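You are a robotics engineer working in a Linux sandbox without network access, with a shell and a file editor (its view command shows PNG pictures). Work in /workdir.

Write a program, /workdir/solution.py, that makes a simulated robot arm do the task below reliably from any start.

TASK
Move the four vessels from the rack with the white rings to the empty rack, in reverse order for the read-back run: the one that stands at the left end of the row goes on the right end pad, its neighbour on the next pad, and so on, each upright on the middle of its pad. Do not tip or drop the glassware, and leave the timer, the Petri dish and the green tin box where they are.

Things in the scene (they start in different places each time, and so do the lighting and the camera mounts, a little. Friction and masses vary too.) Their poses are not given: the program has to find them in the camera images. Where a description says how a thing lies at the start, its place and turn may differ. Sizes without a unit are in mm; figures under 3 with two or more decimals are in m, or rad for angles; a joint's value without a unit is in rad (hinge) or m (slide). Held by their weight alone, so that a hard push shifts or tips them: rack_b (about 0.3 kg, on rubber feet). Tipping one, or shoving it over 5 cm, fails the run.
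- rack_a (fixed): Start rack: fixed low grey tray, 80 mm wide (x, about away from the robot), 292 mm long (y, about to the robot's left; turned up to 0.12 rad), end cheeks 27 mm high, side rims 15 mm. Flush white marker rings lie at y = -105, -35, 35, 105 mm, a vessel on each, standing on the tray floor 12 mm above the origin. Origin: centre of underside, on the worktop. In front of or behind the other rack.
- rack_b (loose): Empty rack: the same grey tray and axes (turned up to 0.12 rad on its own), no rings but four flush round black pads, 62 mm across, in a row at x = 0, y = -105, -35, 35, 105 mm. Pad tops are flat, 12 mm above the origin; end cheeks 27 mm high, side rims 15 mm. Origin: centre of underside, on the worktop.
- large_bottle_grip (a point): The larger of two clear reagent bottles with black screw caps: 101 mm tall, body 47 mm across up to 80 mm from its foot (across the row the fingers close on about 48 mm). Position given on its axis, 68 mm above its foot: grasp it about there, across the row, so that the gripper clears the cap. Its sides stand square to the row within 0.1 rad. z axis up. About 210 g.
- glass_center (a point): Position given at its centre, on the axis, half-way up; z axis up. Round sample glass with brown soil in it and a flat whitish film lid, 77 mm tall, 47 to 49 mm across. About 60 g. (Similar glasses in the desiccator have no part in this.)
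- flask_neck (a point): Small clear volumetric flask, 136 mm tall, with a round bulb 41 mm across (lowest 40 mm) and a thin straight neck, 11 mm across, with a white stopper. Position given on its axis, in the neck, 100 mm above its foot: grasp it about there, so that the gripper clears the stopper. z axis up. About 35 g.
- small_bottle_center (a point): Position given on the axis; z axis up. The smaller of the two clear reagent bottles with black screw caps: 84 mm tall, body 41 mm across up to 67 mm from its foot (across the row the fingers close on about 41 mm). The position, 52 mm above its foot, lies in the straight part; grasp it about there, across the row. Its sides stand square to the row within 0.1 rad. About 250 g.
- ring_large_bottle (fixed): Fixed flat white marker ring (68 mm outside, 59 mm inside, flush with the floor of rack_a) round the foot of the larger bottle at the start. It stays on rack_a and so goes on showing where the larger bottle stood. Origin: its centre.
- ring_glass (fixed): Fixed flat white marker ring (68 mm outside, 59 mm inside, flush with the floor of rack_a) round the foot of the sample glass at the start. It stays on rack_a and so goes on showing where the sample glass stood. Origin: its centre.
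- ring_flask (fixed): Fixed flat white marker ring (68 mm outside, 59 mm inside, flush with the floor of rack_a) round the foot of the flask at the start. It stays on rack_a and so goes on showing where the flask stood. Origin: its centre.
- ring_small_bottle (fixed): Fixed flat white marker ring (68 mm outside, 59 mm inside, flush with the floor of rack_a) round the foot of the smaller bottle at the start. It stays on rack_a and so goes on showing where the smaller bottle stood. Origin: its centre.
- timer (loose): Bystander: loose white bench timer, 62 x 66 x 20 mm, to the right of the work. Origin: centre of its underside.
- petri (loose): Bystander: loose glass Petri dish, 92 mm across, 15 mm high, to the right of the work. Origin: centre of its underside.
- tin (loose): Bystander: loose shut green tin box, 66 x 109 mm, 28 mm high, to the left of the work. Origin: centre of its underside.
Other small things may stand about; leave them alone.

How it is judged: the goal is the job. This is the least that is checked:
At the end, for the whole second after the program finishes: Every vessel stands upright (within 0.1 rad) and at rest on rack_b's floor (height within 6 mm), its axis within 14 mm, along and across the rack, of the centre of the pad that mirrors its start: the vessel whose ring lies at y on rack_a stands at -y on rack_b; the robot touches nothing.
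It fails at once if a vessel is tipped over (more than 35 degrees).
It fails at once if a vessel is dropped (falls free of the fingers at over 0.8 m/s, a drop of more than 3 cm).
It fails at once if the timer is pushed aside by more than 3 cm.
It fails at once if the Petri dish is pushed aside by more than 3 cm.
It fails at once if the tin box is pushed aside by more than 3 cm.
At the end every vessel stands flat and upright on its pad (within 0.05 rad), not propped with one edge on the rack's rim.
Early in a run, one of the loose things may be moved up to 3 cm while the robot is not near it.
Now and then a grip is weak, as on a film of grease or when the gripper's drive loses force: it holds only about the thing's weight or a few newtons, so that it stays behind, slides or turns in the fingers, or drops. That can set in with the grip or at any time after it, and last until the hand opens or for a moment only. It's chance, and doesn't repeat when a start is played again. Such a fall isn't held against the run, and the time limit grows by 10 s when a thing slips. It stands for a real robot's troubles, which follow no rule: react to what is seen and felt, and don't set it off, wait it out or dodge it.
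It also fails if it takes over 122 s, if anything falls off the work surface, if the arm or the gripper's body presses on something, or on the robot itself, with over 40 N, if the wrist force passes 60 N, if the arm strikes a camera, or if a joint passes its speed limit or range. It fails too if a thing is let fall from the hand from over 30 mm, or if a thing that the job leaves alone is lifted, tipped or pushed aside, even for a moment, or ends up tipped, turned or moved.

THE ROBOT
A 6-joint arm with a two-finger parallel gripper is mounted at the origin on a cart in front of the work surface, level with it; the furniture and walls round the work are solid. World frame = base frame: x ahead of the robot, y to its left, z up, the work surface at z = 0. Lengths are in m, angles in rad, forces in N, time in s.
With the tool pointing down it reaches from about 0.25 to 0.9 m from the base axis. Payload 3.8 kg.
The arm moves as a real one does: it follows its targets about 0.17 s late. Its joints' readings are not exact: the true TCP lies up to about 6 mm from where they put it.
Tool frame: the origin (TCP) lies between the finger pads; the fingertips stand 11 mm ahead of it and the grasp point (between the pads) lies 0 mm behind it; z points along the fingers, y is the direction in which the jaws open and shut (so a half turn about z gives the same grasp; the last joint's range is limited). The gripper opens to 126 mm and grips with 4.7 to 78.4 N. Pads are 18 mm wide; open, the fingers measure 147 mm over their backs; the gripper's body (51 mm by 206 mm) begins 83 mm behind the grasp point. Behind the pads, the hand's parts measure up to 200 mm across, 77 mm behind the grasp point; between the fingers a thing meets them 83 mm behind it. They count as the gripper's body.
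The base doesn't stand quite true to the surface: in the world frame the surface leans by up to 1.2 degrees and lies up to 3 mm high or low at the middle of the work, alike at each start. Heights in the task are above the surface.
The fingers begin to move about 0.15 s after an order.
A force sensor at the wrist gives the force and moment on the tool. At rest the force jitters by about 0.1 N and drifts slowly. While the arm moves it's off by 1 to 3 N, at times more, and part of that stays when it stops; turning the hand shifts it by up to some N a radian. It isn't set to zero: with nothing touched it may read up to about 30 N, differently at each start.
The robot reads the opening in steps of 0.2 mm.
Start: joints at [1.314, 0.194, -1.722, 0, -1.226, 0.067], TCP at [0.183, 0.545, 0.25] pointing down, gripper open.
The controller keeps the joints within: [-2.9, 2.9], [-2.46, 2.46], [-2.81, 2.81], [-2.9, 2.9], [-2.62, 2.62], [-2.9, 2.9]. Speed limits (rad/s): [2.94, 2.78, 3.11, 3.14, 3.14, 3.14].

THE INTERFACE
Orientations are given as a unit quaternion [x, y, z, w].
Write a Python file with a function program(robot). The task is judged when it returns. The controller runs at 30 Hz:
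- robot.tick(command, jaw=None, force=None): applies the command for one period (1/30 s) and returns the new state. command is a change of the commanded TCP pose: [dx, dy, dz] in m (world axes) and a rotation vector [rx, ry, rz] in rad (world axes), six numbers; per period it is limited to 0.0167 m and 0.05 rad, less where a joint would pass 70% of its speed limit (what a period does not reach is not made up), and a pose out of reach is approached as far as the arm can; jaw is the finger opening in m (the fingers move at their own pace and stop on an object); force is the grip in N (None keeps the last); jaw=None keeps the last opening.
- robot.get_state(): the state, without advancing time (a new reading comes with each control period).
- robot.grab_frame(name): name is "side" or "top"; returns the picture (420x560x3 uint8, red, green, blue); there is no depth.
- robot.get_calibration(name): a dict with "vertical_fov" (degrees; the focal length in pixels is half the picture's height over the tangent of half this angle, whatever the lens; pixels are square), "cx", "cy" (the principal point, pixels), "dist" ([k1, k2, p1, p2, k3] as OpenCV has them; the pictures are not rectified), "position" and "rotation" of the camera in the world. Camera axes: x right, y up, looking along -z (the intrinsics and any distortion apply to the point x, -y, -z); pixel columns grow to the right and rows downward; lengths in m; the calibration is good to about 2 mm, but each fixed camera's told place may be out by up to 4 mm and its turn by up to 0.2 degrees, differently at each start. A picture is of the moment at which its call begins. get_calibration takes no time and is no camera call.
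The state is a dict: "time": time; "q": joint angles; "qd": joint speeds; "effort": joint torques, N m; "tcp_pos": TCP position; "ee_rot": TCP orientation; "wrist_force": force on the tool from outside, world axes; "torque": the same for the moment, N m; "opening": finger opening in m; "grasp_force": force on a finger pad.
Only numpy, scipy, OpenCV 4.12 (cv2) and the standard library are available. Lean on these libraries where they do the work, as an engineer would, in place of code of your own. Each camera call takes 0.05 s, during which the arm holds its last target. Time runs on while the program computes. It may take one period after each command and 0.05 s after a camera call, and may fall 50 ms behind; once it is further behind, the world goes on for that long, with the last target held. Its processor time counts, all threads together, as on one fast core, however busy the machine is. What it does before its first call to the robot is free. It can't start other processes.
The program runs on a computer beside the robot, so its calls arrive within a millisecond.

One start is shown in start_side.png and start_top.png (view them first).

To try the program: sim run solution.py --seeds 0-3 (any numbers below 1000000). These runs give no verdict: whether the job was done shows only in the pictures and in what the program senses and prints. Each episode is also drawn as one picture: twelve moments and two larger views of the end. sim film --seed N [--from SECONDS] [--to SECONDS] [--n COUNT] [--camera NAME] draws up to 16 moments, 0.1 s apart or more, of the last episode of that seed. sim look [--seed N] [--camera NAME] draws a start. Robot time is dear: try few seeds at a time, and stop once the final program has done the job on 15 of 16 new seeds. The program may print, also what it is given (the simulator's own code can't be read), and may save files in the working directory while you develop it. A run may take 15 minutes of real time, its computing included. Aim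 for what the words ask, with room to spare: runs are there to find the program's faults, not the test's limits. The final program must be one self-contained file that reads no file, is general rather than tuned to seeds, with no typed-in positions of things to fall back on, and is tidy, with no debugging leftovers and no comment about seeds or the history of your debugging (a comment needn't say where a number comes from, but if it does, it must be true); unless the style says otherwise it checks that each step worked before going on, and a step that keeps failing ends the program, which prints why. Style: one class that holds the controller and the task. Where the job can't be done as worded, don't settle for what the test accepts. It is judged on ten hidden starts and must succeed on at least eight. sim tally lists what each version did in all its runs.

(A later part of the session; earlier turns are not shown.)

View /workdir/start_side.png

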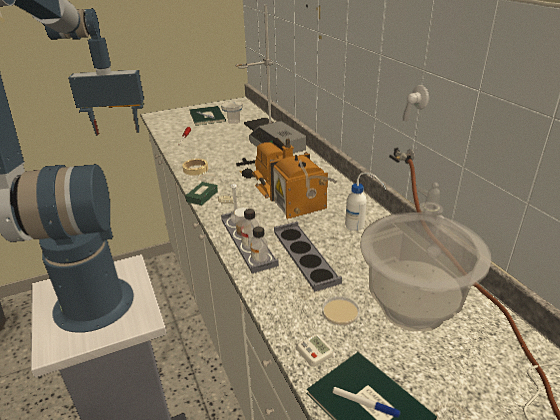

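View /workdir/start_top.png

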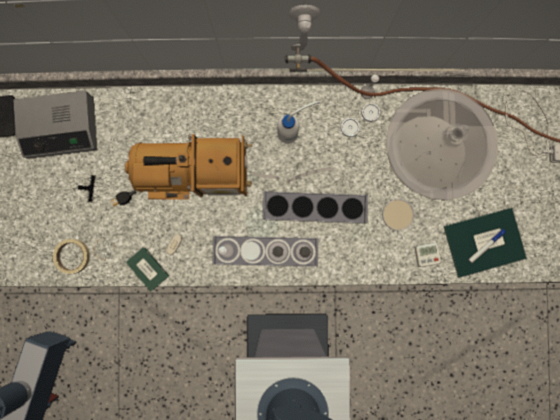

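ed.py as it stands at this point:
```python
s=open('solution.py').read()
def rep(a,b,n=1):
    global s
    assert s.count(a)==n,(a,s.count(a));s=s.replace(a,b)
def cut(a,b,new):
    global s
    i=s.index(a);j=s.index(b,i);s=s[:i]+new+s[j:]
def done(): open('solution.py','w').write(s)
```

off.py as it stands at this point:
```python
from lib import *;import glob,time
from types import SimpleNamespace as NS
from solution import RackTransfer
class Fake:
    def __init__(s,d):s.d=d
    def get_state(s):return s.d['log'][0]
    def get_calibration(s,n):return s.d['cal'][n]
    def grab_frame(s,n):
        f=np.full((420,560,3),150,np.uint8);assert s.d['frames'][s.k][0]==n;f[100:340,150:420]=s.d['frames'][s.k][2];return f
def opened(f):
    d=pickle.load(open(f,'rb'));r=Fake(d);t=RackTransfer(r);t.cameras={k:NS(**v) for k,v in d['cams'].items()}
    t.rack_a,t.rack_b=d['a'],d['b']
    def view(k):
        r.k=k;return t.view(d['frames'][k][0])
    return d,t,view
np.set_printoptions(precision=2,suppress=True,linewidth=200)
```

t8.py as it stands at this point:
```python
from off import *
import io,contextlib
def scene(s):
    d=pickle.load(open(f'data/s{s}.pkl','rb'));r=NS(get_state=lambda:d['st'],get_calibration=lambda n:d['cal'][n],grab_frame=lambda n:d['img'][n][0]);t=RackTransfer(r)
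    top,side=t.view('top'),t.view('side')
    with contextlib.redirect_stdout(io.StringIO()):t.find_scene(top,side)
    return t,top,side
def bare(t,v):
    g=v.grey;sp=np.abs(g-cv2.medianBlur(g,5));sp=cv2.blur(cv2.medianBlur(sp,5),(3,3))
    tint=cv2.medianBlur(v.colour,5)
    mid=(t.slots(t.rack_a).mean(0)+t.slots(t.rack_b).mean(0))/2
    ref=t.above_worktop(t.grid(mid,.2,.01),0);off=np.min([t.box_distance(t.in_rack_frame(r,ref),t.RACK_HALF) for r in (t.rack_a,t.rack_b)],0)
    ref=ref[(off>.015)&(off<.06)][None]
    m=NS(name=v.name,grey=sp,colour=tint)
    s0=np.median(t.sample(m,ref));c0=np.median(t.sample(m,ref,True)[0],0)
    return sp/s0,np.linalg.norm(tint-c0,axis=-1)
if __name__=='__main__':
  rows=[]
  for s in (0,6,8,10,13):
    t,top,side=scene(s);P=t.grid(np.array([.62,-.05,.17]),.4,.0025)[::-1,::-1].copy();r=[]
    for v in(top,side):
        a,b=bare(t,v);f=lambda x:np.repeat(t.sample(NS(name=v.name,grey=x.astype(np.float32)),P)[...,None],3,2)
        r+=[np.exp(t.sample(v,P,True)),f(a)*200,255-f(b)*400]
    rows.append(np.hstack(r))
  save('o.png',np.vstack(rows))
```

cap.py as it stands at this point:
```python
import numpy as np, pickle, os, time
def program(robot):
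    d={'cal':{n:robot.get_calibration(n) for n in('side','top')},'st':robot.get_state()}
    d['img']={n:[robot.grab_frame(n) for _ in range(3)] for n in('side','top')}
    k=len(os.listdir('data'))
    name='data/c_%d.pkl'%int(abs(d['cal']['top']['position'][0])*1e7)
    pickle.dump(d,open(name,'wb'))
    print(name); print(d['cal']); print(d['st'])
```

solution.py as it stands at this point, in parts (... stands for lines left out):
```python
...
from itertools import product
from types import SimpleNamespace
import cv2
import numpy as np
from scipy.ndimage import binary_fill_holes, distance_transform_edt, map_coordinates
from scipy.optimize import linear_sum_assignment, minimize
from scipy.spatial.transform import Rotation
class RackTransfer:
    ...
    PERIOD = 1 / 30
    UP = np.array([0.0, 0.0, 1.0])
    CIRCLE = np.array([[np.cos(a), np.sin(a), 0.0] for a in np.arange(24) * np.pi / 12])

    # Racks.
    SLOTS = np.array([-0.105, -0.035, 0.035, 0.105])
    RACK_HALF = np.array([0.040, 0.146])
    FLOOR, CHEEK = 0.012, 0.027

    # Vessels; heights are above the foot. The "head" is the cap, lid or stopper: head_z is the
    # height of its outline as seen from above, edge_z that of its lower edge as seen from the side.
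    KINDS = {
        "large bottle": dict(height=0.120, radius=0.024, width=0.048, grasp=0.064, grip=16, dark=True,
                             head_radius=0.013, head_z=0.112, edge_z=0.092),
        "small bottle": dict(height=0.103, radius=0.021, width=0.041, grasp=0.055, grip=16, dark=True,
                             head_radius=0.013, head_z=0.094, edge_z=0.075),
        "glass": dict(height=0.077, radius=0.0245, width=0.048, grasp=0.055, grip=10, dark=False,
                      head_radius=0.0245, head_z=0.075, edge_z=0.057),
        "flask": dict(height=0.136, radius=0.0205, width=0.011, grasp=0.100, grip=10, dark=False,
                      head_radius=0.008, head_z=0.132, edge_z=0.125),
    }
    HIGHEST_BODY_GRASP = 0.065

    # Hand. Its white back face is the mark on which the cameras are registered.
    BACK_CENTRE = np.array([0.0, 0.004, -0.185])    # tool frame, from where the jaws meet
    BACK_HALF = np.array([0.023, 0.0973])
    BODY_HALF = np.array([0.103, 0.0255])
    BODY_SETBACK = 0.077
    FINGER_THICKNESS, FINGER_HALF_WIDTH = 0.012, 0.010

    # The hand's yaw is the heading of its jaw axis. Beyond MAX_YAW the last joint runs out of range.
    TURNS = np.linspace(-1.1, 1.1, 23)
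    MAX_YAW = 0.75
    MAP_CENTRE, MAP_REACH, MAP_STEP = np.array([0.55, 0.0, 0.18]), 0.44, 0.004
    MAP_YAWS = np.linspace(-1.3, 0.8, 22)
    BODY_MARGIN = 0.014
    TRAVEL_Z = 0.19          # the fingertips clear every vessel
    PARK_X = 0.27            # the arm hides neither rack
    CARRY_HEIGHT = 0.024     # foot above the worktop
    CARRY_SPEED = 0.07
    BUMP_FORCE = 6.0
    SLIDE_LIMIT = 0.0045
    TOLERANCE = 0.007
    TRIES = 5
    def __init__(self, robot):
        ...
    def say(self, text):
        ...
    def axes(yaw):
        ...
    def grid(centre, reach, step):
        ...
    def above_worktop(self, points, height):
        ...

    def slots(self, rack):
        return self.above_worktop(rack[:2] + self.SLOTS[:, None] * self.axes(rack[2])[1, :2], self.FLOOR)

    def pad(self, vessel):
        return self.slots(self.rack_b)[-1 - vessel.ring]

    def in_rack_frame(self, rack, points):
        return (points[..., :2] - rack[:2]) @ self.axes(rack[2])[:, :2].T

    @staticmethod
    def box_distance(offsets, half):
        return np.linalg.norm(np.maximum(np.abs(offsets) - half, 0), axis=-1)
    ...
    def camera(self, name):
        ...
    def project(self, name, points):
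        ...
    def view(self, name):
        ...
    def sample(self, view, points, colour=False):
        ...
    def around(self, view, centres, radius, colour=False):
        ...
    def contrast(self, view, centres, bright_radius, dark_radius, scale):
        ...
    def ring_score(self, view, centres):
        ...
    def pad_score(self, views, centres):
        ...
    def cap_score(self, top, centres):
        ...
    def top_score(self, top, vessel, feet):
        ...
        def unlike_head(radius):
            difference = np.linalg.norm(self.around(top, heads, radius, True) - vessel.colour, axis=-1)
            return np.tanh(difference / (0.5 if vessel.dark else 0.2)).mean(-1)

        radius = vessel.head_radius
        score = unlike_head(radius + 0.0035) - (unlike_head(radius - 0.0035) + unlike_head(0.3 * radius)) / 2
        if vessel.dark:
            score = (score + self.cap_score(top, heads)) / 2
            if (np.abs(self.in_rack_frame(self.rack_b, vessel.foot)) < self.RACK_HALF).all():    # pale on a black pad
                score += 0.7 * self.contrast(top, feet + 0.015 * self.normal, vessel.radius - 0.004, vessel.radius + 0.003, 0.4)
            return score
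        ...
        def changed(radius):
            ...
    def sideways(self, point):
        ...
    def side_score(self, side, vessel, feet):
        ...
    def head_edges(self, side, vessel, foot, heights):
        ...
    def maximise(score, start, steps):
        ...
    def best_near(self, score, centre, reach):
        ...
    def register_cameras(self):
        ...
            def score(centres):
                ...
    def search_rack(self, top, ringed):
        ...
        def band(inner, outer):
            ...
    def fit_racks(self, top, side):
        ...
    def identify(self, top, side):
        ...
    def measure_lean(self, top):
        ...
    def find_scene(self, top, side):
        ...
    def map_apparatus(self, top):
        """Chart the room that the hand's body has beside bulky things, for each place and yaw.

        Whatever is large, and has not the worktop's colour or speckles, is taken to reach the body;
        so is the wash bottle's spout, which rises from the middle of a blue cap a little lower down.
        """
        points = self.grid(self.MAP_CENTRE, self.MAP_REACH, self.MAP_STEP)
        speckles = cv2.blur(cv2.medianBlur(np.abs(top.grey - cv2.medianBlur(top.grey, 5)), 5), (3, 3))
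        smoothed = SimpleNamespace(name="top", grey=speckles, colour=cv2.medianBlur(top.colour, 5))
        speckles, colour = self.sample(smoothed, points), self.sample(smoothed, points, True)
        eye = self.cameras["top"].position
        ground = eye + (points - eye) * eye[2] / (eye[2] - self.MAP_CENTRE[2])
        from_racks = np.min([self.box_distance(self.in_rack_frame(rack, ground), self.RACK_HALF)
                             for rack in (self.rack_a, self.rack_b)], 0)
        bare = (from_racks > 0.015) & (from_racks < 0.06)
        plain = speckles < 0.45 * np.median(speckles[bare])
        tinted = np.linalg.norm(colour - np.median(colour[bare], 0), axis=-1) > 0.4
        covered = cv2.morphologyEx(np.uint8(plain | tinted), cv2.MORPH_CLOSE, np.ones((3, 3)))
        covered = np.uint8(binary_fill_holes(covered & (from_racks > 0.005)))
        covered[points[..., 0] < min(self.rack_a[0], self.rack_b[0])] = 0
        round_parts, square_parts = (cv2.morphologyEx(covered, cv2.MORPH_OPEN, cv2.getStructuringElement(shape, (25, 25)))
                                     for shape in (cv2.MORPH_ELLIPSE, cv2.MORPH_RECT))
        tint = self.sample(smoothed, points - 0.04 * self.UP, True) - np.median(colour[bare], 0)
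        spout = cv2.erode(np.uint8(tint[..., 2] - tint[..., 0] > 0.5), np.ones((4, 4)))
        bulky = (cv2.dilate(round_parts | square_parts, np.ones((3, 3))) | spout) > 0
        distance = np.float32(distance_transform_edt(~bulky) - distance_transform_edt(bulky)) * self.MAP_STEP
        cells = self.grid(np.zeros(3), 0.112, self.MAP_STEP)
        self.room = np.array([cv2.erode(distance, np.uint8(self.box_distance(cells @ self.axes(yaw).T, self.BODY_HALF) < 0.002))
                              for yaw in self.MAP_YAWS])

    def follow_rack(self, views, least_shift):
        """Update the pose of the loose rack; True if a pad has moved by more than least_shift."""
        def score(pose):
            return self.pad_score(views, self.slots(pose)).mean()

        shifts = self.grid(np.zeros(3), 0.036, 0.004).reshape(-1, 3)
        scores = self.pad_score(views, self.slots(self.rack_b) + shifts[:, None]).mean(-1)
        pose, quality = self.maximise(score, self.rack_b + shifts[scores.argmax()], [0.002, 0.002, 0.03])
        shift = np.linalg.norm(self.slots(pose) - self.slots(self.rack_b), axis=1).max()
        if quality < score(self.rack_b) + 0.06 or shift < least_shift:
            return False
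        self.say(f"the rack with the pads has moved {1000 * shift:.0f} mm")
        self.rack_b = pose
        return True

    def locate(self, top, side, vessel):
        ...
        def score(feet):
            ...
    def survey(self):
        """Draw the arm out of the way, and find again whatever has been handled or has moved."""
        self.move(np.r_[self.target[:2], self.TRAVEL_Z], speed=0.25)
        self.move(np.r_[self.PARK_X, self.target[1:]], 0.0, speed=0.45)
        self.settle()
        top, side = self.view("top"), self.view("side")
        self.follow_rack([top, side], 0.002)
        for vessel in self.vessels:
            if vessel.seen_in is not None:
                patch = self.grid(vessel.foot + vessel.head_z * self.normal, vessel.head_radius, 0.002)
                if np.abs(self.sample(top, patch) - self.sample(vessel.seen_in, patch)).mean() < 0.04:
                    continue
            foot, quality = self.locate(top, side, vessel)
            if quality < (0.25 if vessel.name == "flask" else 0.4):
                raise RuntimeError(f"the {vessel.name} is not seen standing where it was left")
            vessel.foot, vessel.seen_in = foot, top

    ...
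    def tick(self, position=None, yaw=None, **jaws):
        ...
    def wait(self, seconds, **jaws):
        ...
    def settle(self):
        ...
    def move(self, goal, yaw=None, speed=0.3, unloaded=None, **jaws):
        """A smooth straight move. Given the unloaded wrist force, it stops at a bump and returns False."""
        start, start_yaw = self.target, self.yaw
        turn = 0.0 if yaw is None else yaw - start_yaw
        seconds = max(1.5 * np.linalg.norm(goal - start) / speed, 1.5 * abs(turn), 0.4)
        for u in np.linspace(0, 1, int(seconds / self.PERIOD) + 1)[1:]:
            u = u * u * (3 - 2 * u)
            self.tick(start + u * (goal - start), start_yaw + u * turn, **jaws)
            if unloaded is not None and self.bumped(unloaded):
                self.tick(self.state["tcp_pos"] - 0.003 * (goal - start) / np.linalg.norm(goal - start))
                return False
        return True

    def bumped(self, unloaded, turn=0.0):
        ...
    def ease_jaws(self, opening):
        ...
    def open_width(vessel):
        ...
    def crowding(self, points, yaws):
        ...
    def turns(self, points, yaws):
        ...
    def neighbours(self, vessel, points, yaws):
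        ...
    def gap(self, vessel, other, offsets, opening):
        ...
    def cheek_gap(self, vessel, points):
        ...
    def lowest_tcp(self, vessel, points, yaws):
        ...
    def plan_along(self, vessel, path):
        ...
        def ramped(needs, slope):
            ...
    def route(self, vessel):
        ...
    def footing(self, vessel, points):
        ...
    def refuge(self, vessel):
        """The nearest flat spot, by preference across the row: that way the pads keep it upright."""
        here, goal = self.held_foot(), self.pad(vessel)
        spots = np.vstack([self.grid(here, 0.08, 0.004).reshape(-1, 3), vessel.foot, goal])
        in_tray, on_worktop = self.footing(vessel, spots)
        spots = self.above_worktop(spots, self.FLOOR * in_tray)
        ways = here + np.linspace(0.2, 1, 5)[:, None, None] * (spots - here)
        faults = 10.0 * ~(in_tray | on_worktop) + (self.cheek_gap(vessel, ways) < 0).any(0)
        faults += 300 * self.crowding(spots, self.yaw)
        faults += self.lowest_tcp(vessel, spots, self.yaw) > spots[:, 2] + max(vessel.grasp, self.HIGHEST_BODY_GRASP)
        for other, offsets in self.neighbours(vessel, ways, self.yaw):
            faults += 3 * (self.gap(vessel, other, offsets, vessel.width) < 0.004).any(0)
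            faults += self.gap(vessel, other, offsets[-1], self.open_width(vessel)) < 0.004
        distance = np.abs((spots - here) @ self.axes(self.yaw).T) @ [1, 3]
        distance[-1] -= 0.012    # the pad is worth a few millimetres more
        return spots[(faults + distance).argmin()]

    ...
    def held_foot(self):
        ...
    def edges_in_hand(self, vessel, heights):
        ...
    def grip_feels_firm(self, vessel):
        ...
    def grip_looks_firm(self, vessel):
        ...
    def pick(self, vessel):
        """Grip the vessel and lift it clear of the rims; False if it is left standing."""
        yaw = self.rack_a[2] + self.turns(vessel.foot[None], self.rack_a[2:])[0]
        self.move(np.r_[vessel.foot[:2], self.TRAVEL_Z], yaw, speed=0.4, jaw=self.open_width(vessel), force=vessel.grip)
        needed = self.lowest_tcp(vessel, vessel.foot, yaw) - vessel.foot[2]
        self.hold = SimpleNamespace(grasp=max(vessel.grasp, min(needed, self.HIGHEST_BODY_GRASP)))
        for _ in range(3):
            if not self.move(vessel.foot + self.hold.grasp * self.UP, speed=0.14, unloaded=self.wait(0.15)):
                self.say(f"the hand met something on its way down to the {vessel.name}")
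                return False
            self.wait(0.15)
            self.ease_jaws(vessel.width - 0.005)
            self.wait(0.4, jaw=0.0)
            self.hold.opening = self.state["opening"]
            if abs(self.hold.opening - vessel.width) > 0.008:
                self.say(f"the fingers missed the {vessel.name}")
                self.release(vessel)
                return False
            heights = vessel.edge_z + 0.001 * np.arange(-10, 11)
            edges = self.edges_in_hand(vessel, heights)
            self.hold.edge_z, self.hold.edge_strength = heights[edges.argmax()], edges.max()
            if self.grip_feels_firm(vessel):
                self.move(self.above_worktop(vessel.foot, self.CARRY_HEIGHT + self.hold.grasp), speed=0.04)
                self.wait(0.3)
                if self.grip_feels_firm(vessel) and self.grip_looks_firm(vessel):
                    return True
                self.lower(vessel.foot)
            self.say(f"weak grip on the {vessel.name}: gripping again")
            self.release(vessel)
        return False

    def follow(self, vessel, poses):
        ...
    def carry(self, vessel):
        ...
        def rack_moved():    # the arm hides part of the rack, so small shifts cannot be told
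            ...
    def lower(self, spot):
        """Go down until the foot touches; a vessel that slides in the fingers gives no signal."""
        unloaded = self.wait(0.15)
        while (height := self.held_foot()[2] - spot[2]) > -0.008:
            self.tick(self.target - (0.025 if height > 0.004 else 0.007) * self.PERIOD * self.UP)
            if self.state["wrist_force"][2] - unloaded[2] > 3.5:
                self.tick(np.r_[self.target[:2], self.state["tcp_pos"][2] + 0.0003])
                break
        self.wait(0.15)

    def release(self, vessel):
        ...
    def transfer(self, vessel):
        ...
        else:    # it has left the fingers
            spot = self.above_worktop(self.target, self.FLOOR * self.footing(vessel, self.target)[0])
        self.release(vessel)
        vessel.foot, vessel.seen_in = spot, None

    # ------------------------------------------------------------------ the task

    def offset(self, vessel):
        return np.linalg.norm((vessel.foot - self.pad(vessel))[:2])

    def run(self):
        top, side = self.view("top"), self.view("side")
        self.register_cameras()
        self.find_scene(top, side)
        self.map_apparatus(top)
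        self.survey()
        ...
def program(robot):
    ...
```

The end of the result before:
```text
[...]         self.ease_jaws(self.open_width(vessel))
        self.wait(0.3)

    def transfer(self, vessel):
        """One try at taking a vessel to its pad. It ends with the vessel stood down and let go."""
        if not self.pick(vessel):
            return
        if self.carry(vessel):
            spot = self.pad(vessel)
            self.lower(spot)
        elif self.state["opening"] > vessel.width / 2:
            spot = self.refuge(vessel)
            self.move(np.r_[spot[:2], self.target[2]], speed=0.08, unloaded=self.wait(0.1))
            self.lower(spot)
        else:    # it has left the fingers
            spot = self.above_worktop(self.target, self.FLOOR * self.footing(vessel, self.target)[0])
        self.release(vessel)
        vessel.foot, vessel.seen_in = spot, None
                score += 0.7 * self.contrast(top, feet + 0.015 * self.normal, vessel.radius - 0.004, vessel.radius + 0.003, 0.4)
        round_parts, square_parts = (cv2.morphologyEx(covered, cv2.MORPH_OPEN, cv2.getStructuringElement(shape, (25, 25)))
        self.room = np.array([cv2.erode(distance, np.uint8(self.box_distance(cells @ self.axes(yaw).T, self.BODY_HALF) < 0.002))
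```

```bash
cd /workdir; python3 - <<'E'
from ed import *
rep('''                score += 0.7 * self.contrast(top, feet + 0.015 * self.normal, vessel.radius - 0.004, vessel.radius + 0.003, 0.4)
''','''                bases = feet + 0.015 * self.normal
                score += 0.7 * self.contrast(top, bases, vessel.radius - 0.004, vessel.radius + 0.003, 0.4)
''')
cut('        round_parts, square_parts = (','        tint = self','''        disc, square = (cv2.getStructuringElement(shape, (25, 25)) for shape in (cv2.MORPH_ELLIPSE, cv2.MORPH_RECT))
        large = cv2.morphologyEx(covered, cv2.MORPH_OPEN, disc) | cv2.morphologyEx(covered, cv2.MORPH_OPEN, square)
''')
rep("cv2.dilate(round_parts | square_parts,","cv2.dilate(large,")
cut('        self.room = np.array([cv2','    def follow_rack','''        bodies = [self.box_distance(cells @ self.axes(yaw).T, self.BODY_HALF) < 0.002 for yaw in self.MAP_YAWS]
        self.room = np.array([cv2.erode(distance, np.uint8(body)) for body in bodies])

''')
rep('''            if quality < (0.25 if vessel.name == "flask" else 0.4):
''','''            on_pad = self.offset(vessel) < self.TOLERANCE    # elsewhere the flask is faint, and a grip will test it
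            if quality < (0.5 if on_pad else 0.2 if vessel.name == "flask" else 0.35):
''')
rep('''- 0.003 * (goal - start) / np.linalg.norm(goal - start))''','''- 0.003 * (goal - start) / max(length, 0.003))''')
rep('''        seconds = max(1.5 * np.linalg.norm(goal - start) / speed,''','''        length = np.linalg.norm(goal - start)
        seconds = max(1.5 * length / speed,''')
rep("300 * self.crowding","30 * self.crowding")
cut('        yaw = self.rack_a[2] + self.turns(','        self.hold = SimpleNamespace(grasp','''        ends, square = np.array([vessel.foot, self.pad(vessel)]), np.array([self.rack_a[2], self.rack_b[2]])
        yaws = square + self.turns(ends, square)
        self.move(np.r_[vessel.foot[:2], self.TRAVEL_Z], yaws[0], speed=0.4,
                  jaw=self.open_width(vessel), force=vessel.grip)
        needed = (self.lowest_tcp(vessel, ends, yaws) - ends[:, 2]).max()
''')
rep('''    # Hand. Its white back face is the mark on which the cameras are registered.
    BACK_CENTRE = np.array([0.0, 0.004, -0.185])    # tool frame, from where the jaws meet
''','''    # Hand. Its white back face is the mark on which the cameras are registered.
    BACK_CENTRE = np.array([0.0, 0.004, -0.185])    # tool frame; y was measured from where vessels land
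''')
rep('''    # Vessels; heights are above the foot. The "head" is the cap, lid or stopper: head_z is the
    # height of its outline as seen from above, edge_z that of its lower edge as seen from the side.
''','''    # Vessels; heights are above the foot and include the "head": the cap, lid or stopper. head_z is
    # the height of its outline as seen from above, edge_z that of its lower edge as seen from the side.
''')
rep('''    def offset(self, vessel):
        return np.linalg.norm((vessel.foot - self.pad(vessel))[:2])

''','')
rep('''    def in_rack_frame(''','''    def offset(self, vessel):
        return np.linalg.norm((vessel.foot - self.pad(vessel))[:2])

    def in_rack_frame(''')
done()
E
awk 'length>120' solution.py
cat > inj2.py <<'E'
def inject(t,spy):
    S=dict(mode=None,jaw=0.,n=0,op=0,gf=0,t0=0);raw=spy.r.tick
    def tick(c,jaw=None,force=None):
        if jaw is not None:
            if jaw>0 and S['jaw']==0. : S['mode']=None
            if jaw==0. and S['jaw']>0:
                S['n']+=1;S['mode']={1:'weak',3:'behind',5:'midweak'}.get(S['n']);S['t0']=t.state['time'];S['op']=0
                if S['mode']:t.say('   INJECT '+S['mode'])
            S['jaw']=jaw
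        j=jaw;dt=t.state['time']-S['t0']
        if S['mode']=='behind' and dt>.3:
            if not S['op']:S['op'],S['gf']=t.state['opening'],t.state['grasp_force']
            j=S['op']+.002
        st=dict(raw(c,jaw=j,force=force));spy.log.append(st)
        if S['mode']=='weak' or S['mode']=='midweak' and dt>3.2: st['grasp_force']=3.
        if S['mode']=='behind' and S['op']: st['opening'],st['grasp_force']=S['op'],S['gf']
        return st
    spy.tick=tick
    carry=t.carry;route=t.route;C=dict(n=0)
    def c(v):
        C['n']+=1
        if C['n']==1: t.rack_b=t.rack_b+[.012,-.02,.03];t.say('   INJECT stale rack pose')
        return carry(v)
    def r(v):
        out=route(v)
        if C['n']==2 and not C.get('x'): C['x']=1;t.rack_b=t.rack_b+[-.01,.02,0];t.say('   INJECT stale rack pose before gate')
        return out
    t.carry=c;t.route=r
E
cat solution.py spy.py h4.py inj2.py > dev.py; time sim run dev.py --seeds 15,7,5
```

```text
seed 15: ran (82.15 s, 0.25 s of it while the program computed)
  peaks (forces smoothed over 0.04 s; joint_speed as a share of its limit): {'wrist_N': 17.4, 'joint_speed': 0.47}
  printed:
    [  3.1 s] from right to left: flask, large bottle, small bottle, glass
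    [  5.0 s] the rack with the pads has moved 29 mm
    [  7.6 s]    INJECT weak
    [  8.0 s] weak grip on the flask: gripping again
    [ 11.5 s]    INJECT stale rack pose
    [ 11.5 s] the rack with the pads has moved 25 mm
    [ 17.1 s]   touch 1.7 mm, peak 5.9 N, on tray
    [ 20.2 s]   flask found at [-1.  2.]
    [ 23.1 s]    INJECT behind
    [ 26.6 s]   touch -8.0 mm, peak 1.5 N, on tray
    [ 26.6 s] weak grip on the large bottle: gripping again
    [ 29.8 s]    INJECT stale rack pose before gate
    [ 32.8 s] the rack with the pads has moved 22 mm
    [ 35.8 s]   touch 3.4 mm, peak 4.0 N, on tray
    [ 39.0 s]   large bottle found at [1.5 2.5]
    [ 42.2 s]    INJECT midweak
    [ 45.5 s] weak grip while carrying the small bottle
    [ 47.6 s]   touch 0.2 mm, peak 18.7 N, on tray
    [ 50.3 s]   small bottle found at [0.  0.5]
    [ 60.4 s]   touch 4.1 mm, peak 3.5 N, on tray
    [ 63.6 s]   small bottle found at [0.5 1.5]
    [ 77.3 s]   touch 3.6 mm, peak 8.2 N, on tray
    [ 80.7 s] the rack with the pads has moved 4 mm
    [ 80.7 s]   glass found at [2.5 1. ]
    [ 80.7 s] done; distances from the pads' centres: flask 2.7 mm, large bottle 4.8 mm, small bottle 5.0 mm, glass 6.5 mm
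    data/r_4469808.pkl
seed 7: ran (70.17 s, 0.33 s of it while the program computed)
  peaks (forces smoothed over 0.04 s; joint_speed as a share of its limit): {'wrist_N': 19.05, 'joint_speed': 0.41}
  printed:
    [  3.1 s] from right to left: glass, small bottle, large bottle, flask
    [  5.2 s] the rack with the pads has moved 16 mm
    [  8.7 s]    INJECT weak
    [  9.1 s] weak grip on the glass: gripping again
    [ 12.4 s]    INJECT stale rack pose
    [ 12.4 s] the rack with the pads has moved 25 mm
    [ 21.7 s]   touch -0.2 mm, peak 15.3 N, on tray
    [ 24.3 s]   glass found at [1.  0.5]
    [ 28.0 s]    INJECT behind
    [ 31.5 s]   touch -8.4 mm, peak 1.7 N, on tray
    [ 31.5 s] weak grip on the small bottle: gripping again
    [ 34.7 s]    INJECT stale rack pose before gate
    [ 38.8 s] the rack with the pads has moved 22 mm
    [ 42.5 s]   touch -0.7 mm, peak 20.9 N, on tray
    [ 45.1 s]   small bottle found at [-0.5 -3.5]
    [ 48.4 s]    INJECT midweak
    [ 51.7 s] weak grip while carrying the large bottle
    [ 54.3 s]   touch -0.1 mm, peak 20.8 N, on tray
    [ 56.8 s]   large bottle found at [-0.5 -2. ]
    [ 66.3 s]   touch -1.2 mm, peak 13.7 N, on tray
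    [ 68.7 s]   flask found at [-1.5 -0.5]
    [ 68.7 s] done; distances from the pads' centres: glass 1.9 mm, small bottle 3.5 mm, large bottle 2.1 mm, flask 1.6 mm
    data/r_4699643.pkl
seed 5: ran (83.74 s, 0.11 s of it while the program computed)
  peaks (forces smoothed over 0.04 s; joint_speed as a share of its limit): {'wrist_N': 33.49, 'joint_speed': 0.42}
  printed:
    [  3.1 s] from right to left: flask, small bottle, glass, large bottle
    [  4.9 s] the rack with the pads has moved 29 mm
    [  8.2 s]    INJECT weak
    [  8.6 s] weak grip on the flask: gripping again
    [ 12.1 s]    INJECT stale rack pose
    [ 12.1 s] the rack with the pads has moved 25 mm
    [ 21.2 s]   touch 0.9 mm, peak 10.6 N, on tray
    [ 23.5 s]   flask found at [ 0. -2.]
    [ 27.3 s]    INJECT behind
    [ 30.8 s]   touch -8.4 mm, peak 1.5 N, on tray
    [ 30.8 s] weak grip on the small bottle: gripping again
    [ 34.0 s]    INJECT stale rack pose before gate
    [ 38.4 s] the rack with the pads has moved 22 mm
    [ 41.5 s]   touch 3.8 mm, peak 36.4 N, on tray
    [ 43.9 s]   small bottle found at [ 0. -1.]
    [ 47.5 s]    INJECT midweak
    [ 50.8 s] weak grip while carrying the glass
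    [ 53.2 s]   touch 0.1 mm, peak 18.8 N, on bench
    [ 56.1 s]   glass found at [ 0.  -1.5]
    [ 59.6 s] weak grip on the glass: gripping again
    [ 67.3 s]   touch -0.4 mm, peak 16.8 N, on tray
    [ 69.7 s]   glass found at [0.  0.5]
    [ 80.0 s]   touch 0.6 mm, peak 18.2 N, on tray
    [ 82.3 s]   large bottle found at [0. 0.]
    [ 82.3 s] done; distances from the pads' centres: flask 2.8 mm, small bottle 1.0 mm, glass 0.5 mm, large bottle 0.0 mm
    data/r_4434234.pkl
seed 5 drawn, picture: /workdir/pics/film_50_5.png
seed 7 drawn, picture: /workdir/pics/film_50_7.png
seed 15 drawn, picture: /workdir/pics/film_50_15.png
3 run

real	6m4.175s
user	0m0.076s
sys	0m0.008s
```

```bash
cd /workdir; cat > fin.py <<'E'
from off import *
import sys
ims=[]
for f in sys.argv[1:]:
    d,t,view=opened(f);top,side=view(0),view(1);t.find_scene(top,side);t.rack_b=d['b']
    ks=[k for k,(n,st,_) in enumerate(d['frames']) if n=='top' and st['tcp_pos'][0]<.29 and k>1]
    for k in (ks[0],ks[-1]):
        v=view(k);U,V=np.meshgrid(np.arange(.17,-.17,-.0004),np.arange(.06,-.06,-.0004));ax=t.axes(t.rack_b[2]);P=t.slots(t.rack_b).mean(0)+V[...,None]*ax[0]+U[...,None]*ax[1]
        o=np.exp(cv2.remap(v.colour,t.project('top',P).astype(np.float32),None,cv2.INTER_CUBIC))
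        for s in t.SLOTS:cv2.circle(o,(int((.17-s)/.0004),150),77,(255,0,0))
        ims.append(o)
        for vs in ([v],[view(k+1)],[v,view(k+1)]):print([x.name for x in vs],(t.maximise(lambda p:t.pad_score(vs,t.slots(p)).mean(),t.rack_b,[.002,.002,.02])[0]-t.rack_b)*1000)
save('o.png',np.vstack([np.hstack(ims[k:k+2]) for k in range(0,len(ims),2)]))
E
python3 fin.py data/r_4469808.pkl data/r_4699643.pkl data/r_4665952.pkl
```

View /workdir/o.png

```text
[  0.1 s] from right to left: flask, large bottle, small bottle, glass
['top'] [ 1.49 -0.82  4.91]
['side'] [ 1.39  4.93 14.61]
['top', 'side'] [1.16 1.69 7.64]
['top'] [ 1.74 -0.3   1.38]
['side'] [-1.59  1.77  5.64]
['top', 'side'] [ 0.2   0.11 -4.41]
[  0.1 s] from right to left: glass, small bottle, large bottle, flask
['top'] [ 1.35 -0.32 -3.08]
['side'] [-0.87  0.87 -8.33]
['top', 'side'] [ 0.42  0.06 -4.5 ]
['top'] [ 0.8  -0.64  0.  ]
['side'] [-1.22  3.05  1.37]
['top', 'side'] [ 0.21 -0.39 -1.64]
[  0.1 s] from right to left: flask, glass, small bottle, large bottle
['top'] [-0.09 -0.02 -3.07]
['side'] [ 0.03 -0.02  1.24]
['top', 'side'] [-0.15 -0.05 -1.14]
['top'] [ 0.53  0.17 -1.45]
['side'] [ 0.15  1.09 -0.94]
['top', 'side'] [ 0.2   0.25 -2.65]
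```

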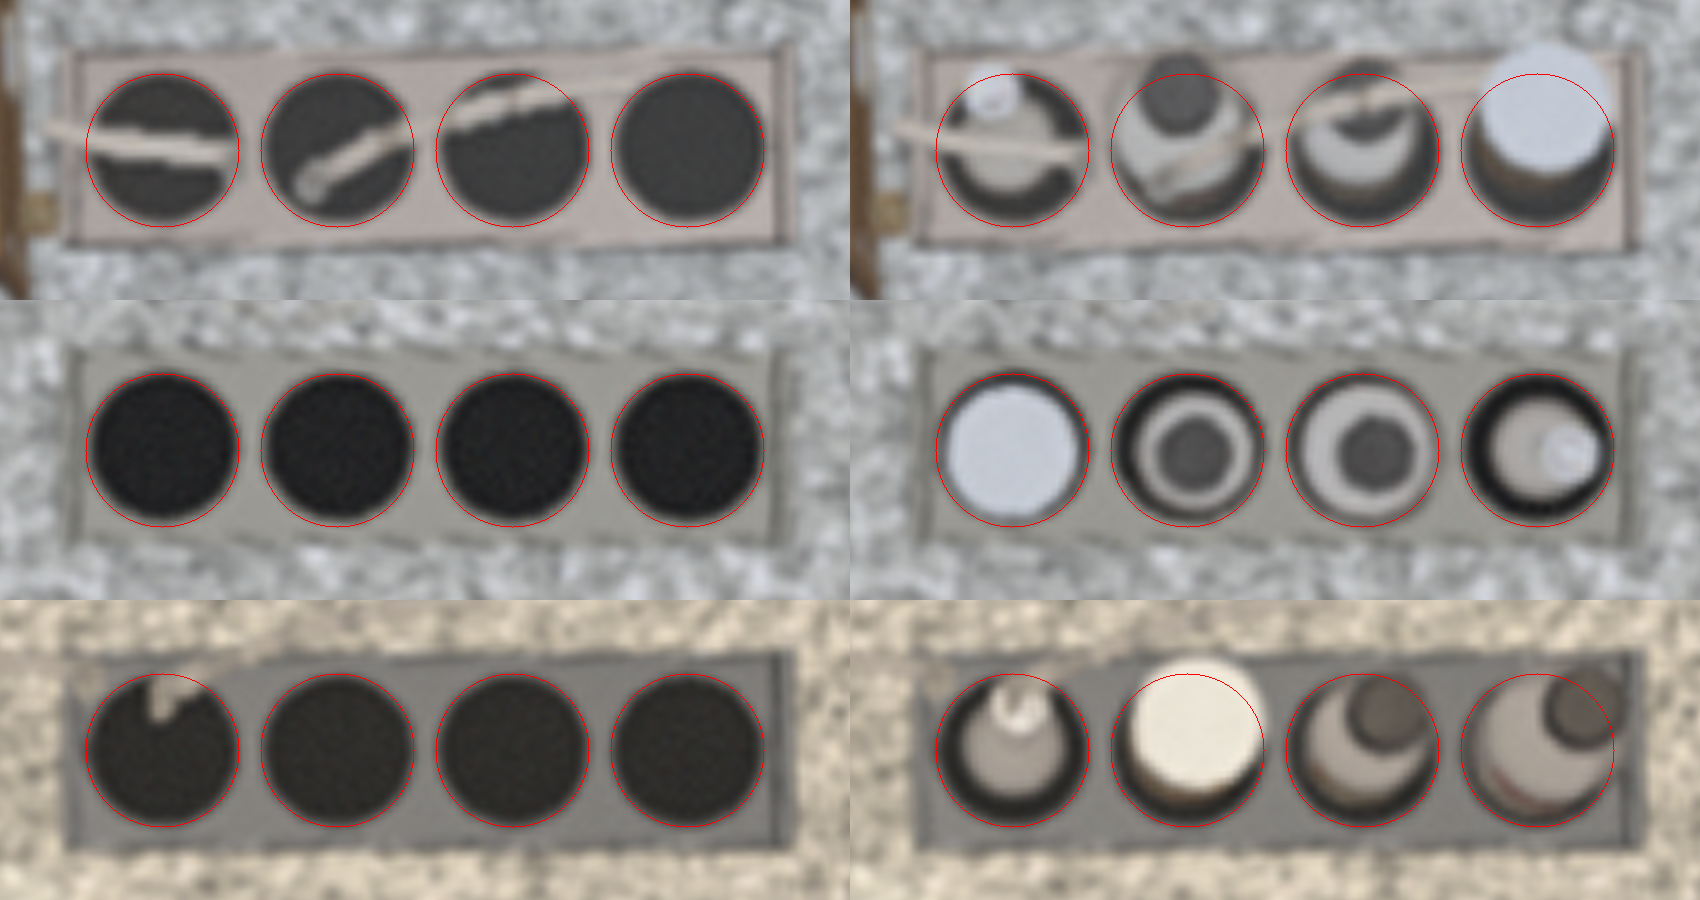

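```bash
cd /workdir; cat > t12.py <<'E'
from t8 import *
for f in sorted(glob.glob('data/r_*')):
    d,t,view=opened(f);top,side=view(0),view(1)
    with contextlib.redirect_stdout(io.StringIO()):t.find_scene(top,side)
    def scan(top,side,r):
        p=t.maximise(lambda p:t.pad_score([top],t.slots(p)).mean(),r,[.002,.002,.02])[0]
        z=np.arange(-.012,.0121,.0005);s=t.pad_score([side],t.slots(p)+z[:,None,None]*t.UP);return z[s.argmax(0)]*1000,z[s.mean(1).argmax()]*1000
    k=[k for k,(n,st,_) in enumerate(d['frames']) if n=='top' and st['tcp_pos'][0]<.29 and k>1][0]
    print(f,t.normal[:2]*1000,t.rack_b,scan(top,side,t.rack_b),scan(view(k),view(k+1),d['b']))
E
python3 t12.py
```

```text
data/r_4434234.pkl [ 7.23 -7.23] [ 0.43  0.01 -0.11] (array([-2.,  0.,  0.,  0.]), np.float64(1.0408340855860843e-14)) (array([-2. ,  0. ,  0.5,  0.5]), np.float64(1.0408340855860843e-14))
data/r_4435657.pkl [ 19.52 -16.94] [ 0.56 -0.12 -0.03] (array([ 0.5,  1. ,  0. , -0.5]), np.float64(1.0408340855860843e-14)) (array([-0.5,  0.5,  0. , -0.5]), np.float64(1.0408340855860843e-14))
data/r_4463470.pkl [19.51 -9.79] [ 0.62 -0.07 -0.09] (array([-0.5,  0.5,  0. ,  0. ]), np.float64(1.0408340855860843e-14)) (array([0.5, 0. , 0. , 0. ]), np.float64(1.0408340855860843e-14))
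data/r_4469808.pkl [ 17.15 -14.04] [ 0.65 -0.05 -0.04] (array([-0.5,  0.5,  0. , -0.5]), np.float64(-0.49999999999999)) (array([5. , 4.5, 2.5, 0.5]), np.float64(3.5000000000000133))
data/r_4509562.pkl [ 15.82 -12.84] [ 0.48  0.07 -0.09] (array([-0.5,  0.5,  0.5, -0.5]), np.float64(1.0408340855860843e-14)) (array([-1.5,  0. ,  0. , -0.5]), np.float64(1.0408340855860843e-14))
data/r_4521380.pkl [16.1  -8.05] [ 0.67 -0.05 -0.04] (array([-2. ,  0. ,  0.5,  0.5]), np.float64(1.0408340855860843e-14)) (array([-1.5,  0.5,  0.5,  1. ]), np.float64(0.5000000000000109))
data/r_4572424.pkl [14.18 -4.73] [ 0.64 -0.06  0.08] (array([-0.5, -0.5,  0. ,  0.5]), np.float64(1.0408340855860843e-14)) (array([-0.5,  0. ,  0. ,  0.5]), np.float64(1.0408340855860843e-14))
data/r_4665952.pkl [12.06 -9.19] [ 0.62 -0.08 -0.04] (array([0. , 0.5, 0. , 0. ]), np.float64(1.0408340855860843e-14)) (array([-1. ,  0. ,  0. , -0.5]), np.float64(1.0408340855860843e-14))
data/r_4688048.pkl [ 16.68 -14.46] [ 0.43  0.09 -0.02] (array([-0.5,  0.5,  0. , -0.5]), np.float64(1.0408340855860843e-14)) (array([-0.5,  0.5,  0. , -0.5]), np.float64(1.0408340855860843e-14))
data/r_4691037.pkl [18.73 -7.2 ] [ 0.43 -0.07 -0.08] (array([-1.5,  0. ,  0. , -0.5]), np.float64(1.0408340855860843e-14)) (array([ 2. ,  0.5,  0. , -0.5]), np.float64(0.5000000000000109))
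data/r_4692012.pkl [-3.75 -1.32] [ 0.49  0.06 -0.12] (array([-1.5,  0. ,  1. ,  1.5]), np.float64(1.0408340855860843e-14)) (array([-2. ,  0. ,  0.5,  1. ]), np.float64(1.0408340855860843e-14))
data/r_4699643.pkl [17.05 -4.93] [0.46 0.02 0.08] (array([-1.5,  0. ,  0.5,  0.5]), np.float64(1.0408340855860843e-14)) (array([-1.5,  0.5,  0.5,  1. ]), np.float64(1.0408340855860843e-14))
```

```bash
cd /workdir; python3 - <<'E'
from ed import *
rep("self.follow_rack([top, side], 0.002)","self.follow_rack([top], 0.003)")
rep("0.025 if height > 0.004 else 0.007","0.025 if height > 0.008 else 0.007")
done()
E
time sim run solution.py --seeds 100-107
```

```text
seed 100: ran (60.53 s, 0.12 s of it while the program computed)
  peaks (forces smoothed over 0.04 s; joint_speed as a share of its limit): {'wrist_N': 17.42, 'joint_speed': 0.4}
  printed:
    [  3.1 s] from right to left: flask, large bottle, glass, small bottle
    [  4.9 s] the rack with the pads has moved 22 mm
    [ 59.1 s] done; distances from the pads' centres: flask 0.7 mm, large bottle 1.0 mm, glass 0.7 mm, small bottle 3.0 mm
seed 101: ran (67.23 s, 0.12 s of it while the program computed)
  peaks (forces smoothed over 0.04 s; joint_speed as a share of its limit): {'wrist_N': 15.36, 'joint_speed': 0.41}
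  printed:
    [  3.1 s] from right to left: small bottle, glass, flask, large bottle
    [  4.9 s] the rack with the pads has moved 24 mm
    [  9.2 s] weak grip on the small bottle: gripping again
    [ 65.8 s] done; distances from the pads' centres: small bottle 1.1 mm, glass 0.7 mm, flask 1.6 mm, large bottle 0.7 mm
seed 102: ran (83.8 s, 0.08 s of it while the program computed)
  peaks (forces smoothed over 0.04 s; joint_speed as a share of its limit): {'wrist_N': 19.28, 'joint_speed': 0.51}
  printed:
    [  3.2 s] from right to left: large bottle, glass, small bottle, flask
    [  5.1 s] the rack with the pads has moved 24 mm
    [ 34.2 s] the fingers missed the small bottle
    [ 40.5 s] the fingers missed the small bottle
    [ 46.9 s] the fingers missed the small bottle
    [ 82.4 s] done; distances from the pads' centres: large bottle 1.1 mm, glass 2.2 mm, small bottle 2.1 mm, flask 2.5 mm
seed 103: ran (62.27 s, 0.1 s of it while the program computed)
  peaks (forces smoothed over 0.04 s; joint_speed as a share of its limit): {'wrist_N': 14.62, 'joint_speed': 0.4}
  printed:
    [  3.2 s] from right to left: large bottle, small bottle, glass, flask
    [  5.0 s] the rack with the pads has moved 17 mm
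    [ 60.9 s] done; distances from the pads' centres: large bottle 2.0 mm, small bottle 1.1 mm, glass 0.7 mm, flask 2.0 mm
seed 104: ran (84.41 s, 0.09 s of it while the program computed)
  peaks (forces smoothed over 0.04 s; joint_speed as a share of its limit): {'wrist_N': 18.14, 'joint_speed': 0.51}
  printed:
    [  3.2 s] from right to left: glass, large bottle, flask, small bottle
    [  5.0 s] the rack with the pads has moved 25 mm
    [ 49.2 s] the fingers missed the small bottle
    [ 56.8 s] the fingers missed the small bottle
    [ 64.4 s] the fingers missed the small bottle
    [ 72.0 s] the fingers missed the small bottle
    [ 79.6 s] the fingers missed the small bottle
    [ 83.0 s] stopped: the small bottle is not on its pad after 5 tries
seed 105: ran (68.23 s, 0.05 s of it while the program computed)
  peaks (forces smoothed over 0.04 s; joint_speed as a share of its limit): {'wrist_N': 20.19, 'joint_speed': 0.4}
  printed:
    [  3.1 s] from right to left: small bottle, large bottle, flask, glass
    [  4.9 s] the rack with the pads has moved 26 mm
    [ 33.6 s] weak grip on the flask: gripping again
    [ 66.8 s] done; distances from the pads' centres: small bottle 0.5 mm, large bottle 1.1 mm, flask 1.4 mm, glass 3.9 mm
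seed 106: ran (64.71 s, 0.11 s of it while the program computed)
  peaks (forces smoothed over 0.04 s; joint_speed as a share of its limit): {'wrist_N': 16.37, 'joint_speed': 0.41}
  printed:
    [  3.1 s] from right to left: glass, large bottle, small bottle, flask
    [  4.9 s] the rack with the pads has moved 27 mm
    [ 38.2 s] weak grip on the small bottle: gripping again
    [ 63.3 s] done; distances from the pads' centres: glass 4.5 mm, large bottle 1.0 mm, small bottle 0.5 mm, flask 3.2 mm
seed 107: ran (84.53 s, 0.11 s of it while the program computed)
  peaks (forces smoothed over 0.04 s; joint_speed as a share of its limit): {'wrist_N': 17.65, 'joint_speed': 0.57}
  printed:
    [  3.2 s] from right to left: flask, small bottle, glass, large bottle
    [  5.0 s] the rack with the pads has moved 27 mm
    [  8.2 s] weak grip on the flask: gripping again
    [ 52.3 s] the fingers missed the large bottle
    [ 59.3 s] the fingers missed the large bottle
    [ 66.2 s] the fingers missed the large bottle
    [ 73.1 s] the fingers missed the large bottle
    [ 80.1 s] the fingers missed the large bottle
    [ 83.1 s] stopped: the large bottle is not on its pad after 5 tries
seed 100 drawn, picture: /workdir/pics/film_58_100.png
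seed 101 drawn, picture: /workdir/pics/film_58_101.png
seed 102 drawn, picture: /workdir/pics/film_58_102.png
seed 103 drawn, picture: /workdir/pics/film_58_103.png
seed 104 drawn, picture: /workdir/pics/film_58_104.png
seed 105 drawn, picture: /workdir/pics/film_58_105.png
seed 106 drawn, picture: /workdir/pics/film_58_106.png
seed 107 drawn, picture: /workdir/pics/film_58_107.png
8 run

real	10m25.337s
user	0m0.064s
sys	0m0.028s
```

View /workdir/pics/film_58_107.png

```bash
cd /workdir; sim run cap.py --seeds 102,104,107 | grep -E "^seed|pkl" | paste - - | tee m.txt
python3 - <<'E'
import os,re
for l in open('m.txt'): os.rename('data/c_%s.pkl'%re.search(r'c_(\d+)',l)[1],'data/s%s.pkl'%re.search(r'seed (\d+)',l)[1])
from t8 import *
ims=[]
for s in (102,104,107):
    t,top,side=scene(s);t.map_apparatus(top);f=np.array([v.foot for v in t.vessels]);print(t.rack_a,t.rack_b,f[:,:2].tolist(),t.turns(f,np.full(4,t.rack_a[2])),[v.name for v in t.vessels])
    print('crowd',(t.crowding(f[2:,None],t.rack_a[2]+np.arange(0,-1.2,-.1))*1000).round())
    ims.append(cv2.resize(np.exp(top.colour[120:300,160:340]),None,fx=3.5,fy=3.5,interpolation=cv2.INTER_CUBIC))
save('o.png',np.hstack(ims))
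E
```

View /workdir/o.png

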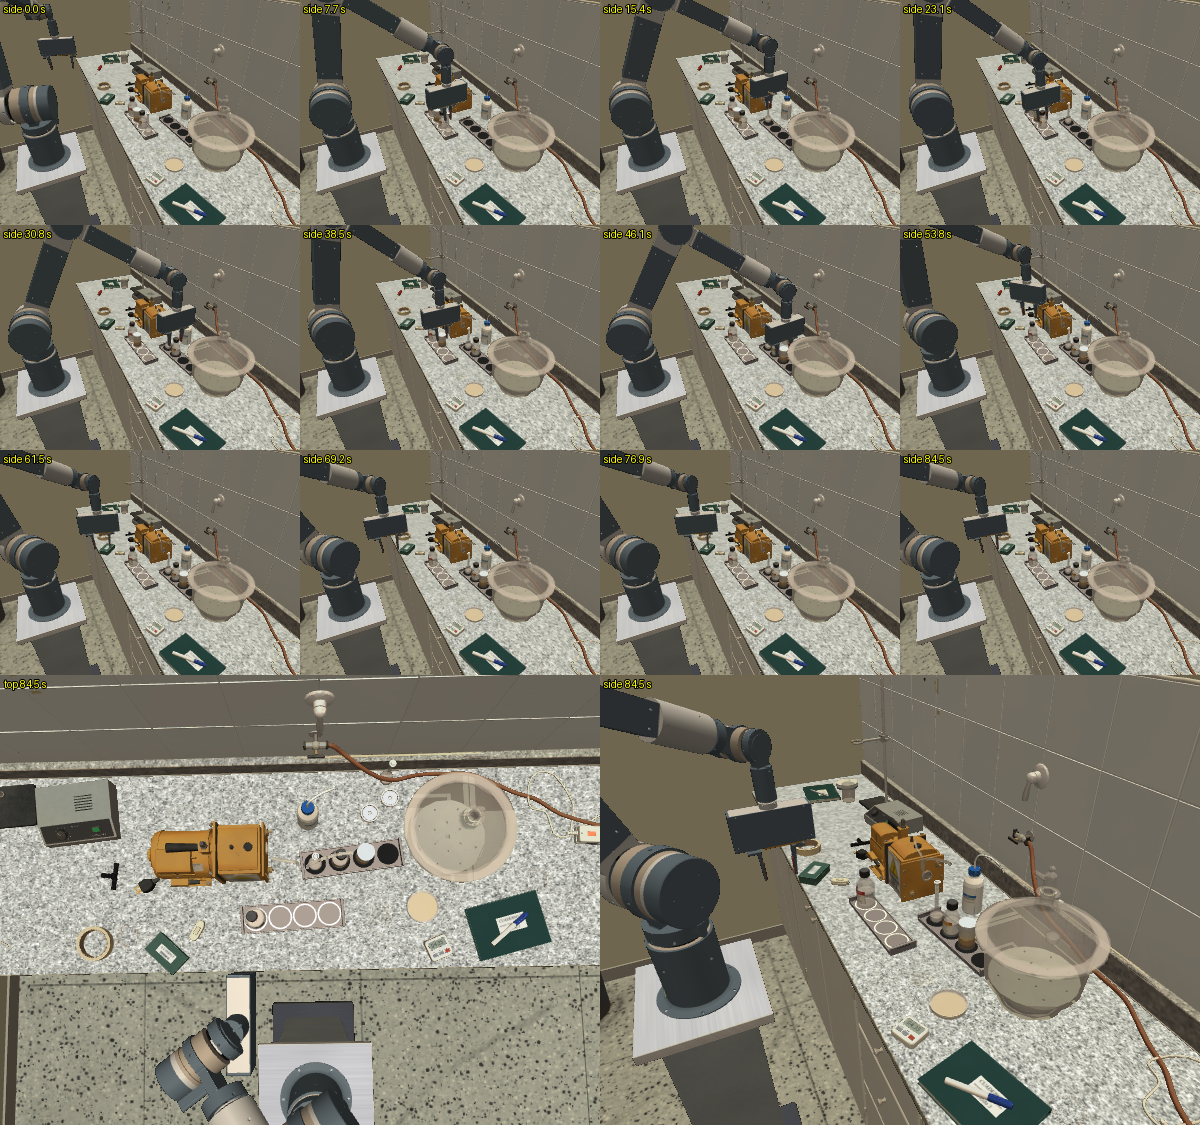

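```text
seed 102: ran (1.6 s)	    data/c_4738940.pkl
seed 104: ran (1.6 s)	    data/c_4438656.pkl
seed 107: ran (1.6 s)	    data/c_4436463.pkl
[ 0.53  0.07 -0.05] [ 0.64 -0.09  0.01] [[0.5232730907586957, -0.037529868905796473], [0.5268595004838394, 0.032378196904118424], [0.5304459102089834, 0.10228626271403335], [0.5340323199341271, 0.17219432852394823]] [ 0.   0.  -0.5 -1.1] ['small bottle', 'glass', 'large bottle', 'flask']
crowd [[30. 24. 17. 11.  4.  0.  0.  0.  0.  0.  0.  0.]
 [62. 62. 62. 62. 58. 50. 44. 38. 32. 26. 20. 12.]]
[ 0.49  0.06 -0.09] [ 0.67 -0.07 -0.02] [[0.4844929253880229, -0.04285060455152196], [0.4908208841179826, 0.026862786832859316], [0.4971488428479423, 0.0965761782172406], [0.503476801577902, 0.1662895696016219]] [ 0.   0.  -0.3 -1. ] ['glass', 'large bottle', 'flask', 'small bottle']
crowd [[23. 12.  6.  0.  0.  0.  0.  0.  0.  0.  0.  0.]
 [43. 43. 43. 43. 43. 39. 32. 25. 17.  6.  0.  0.]]
[0.5  0.05 0.06] [ 0.68 -0.09  0.13] [[0.5100536847533487, -0.05204297078407592], [0.5059806553549033, 0.01783843183149411], [0.5019076259564581, 0.08771983444706416], [0.4978345965580127, 0.15760123706263418]] [ 0.   0.  -0.3 -1. ] ['flask', 'small bottle', 'glass', 'large bottle']
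crowd [[29. 17.  7.  0.  0.  0.  0.  0.  0.  0.  0.  0.]
 [34. 34. 34. 34. 34. 34. 32. 27. 18.  8.  0.  0.]]
```

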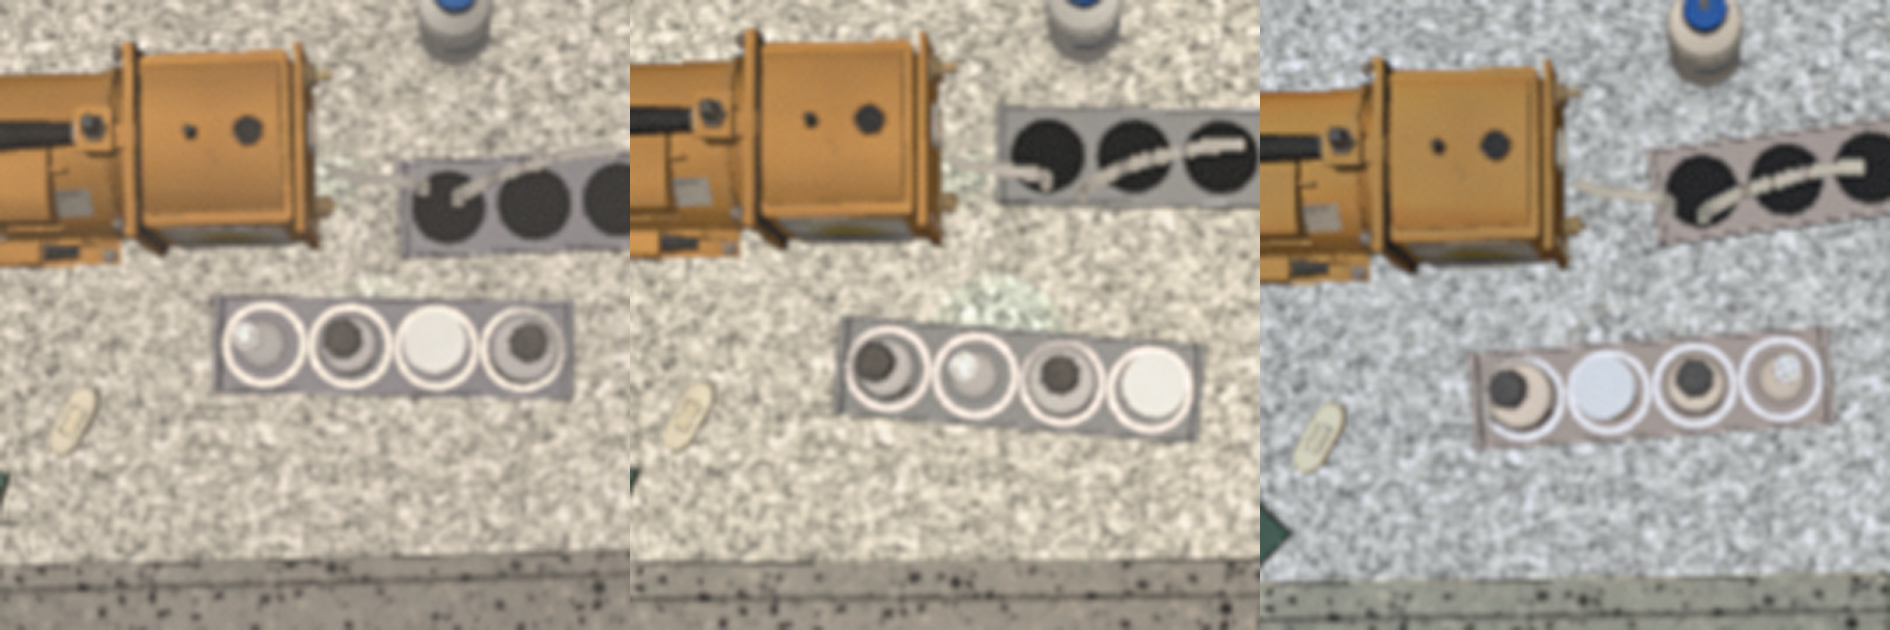

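```bash
cd /workdir; cat > h6.py <<'E'
def program(robot):
    t=RackTransfer(robot)
    top, side = t.view("top"), t.view("side")
    t.register_cameras();t.find_scene(top,side)
    for v in t.vessels[:2]:
        t.move(np.r_[v.foot[:2],.19],t.rack_a[2]-.78,jaw=.085,force=5);t.move(v.foot+[0,0,v.grasp],speed=.15)
        for a in (-.78,-.6,-.45,-.3,-.15,0):
            t.move(t.target,t.rack_a[2]+a,force=5);t.wait(.2);t.ease_jaws(.036);t.wait(.3);o=t.state['opening'];t.wait(.4,force=16,jaw=0.)
            print(v.name,a,round(o*1000,1),round(t.state['opening']*1000,1));t.wait(.35,jaw=.085)
        t.move(np.r_[v.foot[:2],.19])
E
cat solution.py h6.py > dev.py; sim run dev.py --seeds 10,4 2>&1 | grep -v drawn
```

```text
seed 10: ran (40.57 s)
  peaks (forces smoothed over 0.04 s; joint_speed as a share of its limit): {'wrist_N': 12.6, 'joint_speed': 0.37}
  printed:
    [  3.1 s] from right to left: small bottle, glass, large bottle, flask
    small bottle -0.78 56.6 56.1
    small bottle -0.6 56.3 40.9
    small bottle -0.45 42.2 42.0
    small bottle -0.3 45.9 45.3
    small bottle -0.15 50.7 50.3
    small bottle 0 55.1 54.5
    glass -0.78 47.0 46.8
    glass -0.6 47.2 46.8
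    glass -0.45 47.2 47.0
    glass -0.3 46.8 46.7
    glass -0.15 47.0 46.8
    glass 0 47.0 46.8
seed 4: ran (39.47 s)
  peaks (forces smoothed over 0.04 s; joint_speed as a share of its limit): {'wrist_N': 2.5, 'joint_speed': 0.37}
  printed:
    [  3.1 s] from right to left: flask, large bottle, small bottle, glass
    flask -0.78 36.1 12.5
    flask -0.6 36.1 12.3
    flask -0.45 36.1 10.2
    flask -0.3 36.1 11.1
    flask -0.15 36.1 10.2
    flask 0 36.1 10.9
    large bottle -0.78 65.9 65.3
    large bottle -0.6 63.4 62.8
    large bottle -0.45 56.4 55.9
    large bottle -0.3 51.5 51.1
    large bottle -0.15 48.2 47.8
    large bottle 0 48.6 48.4
2 run
```

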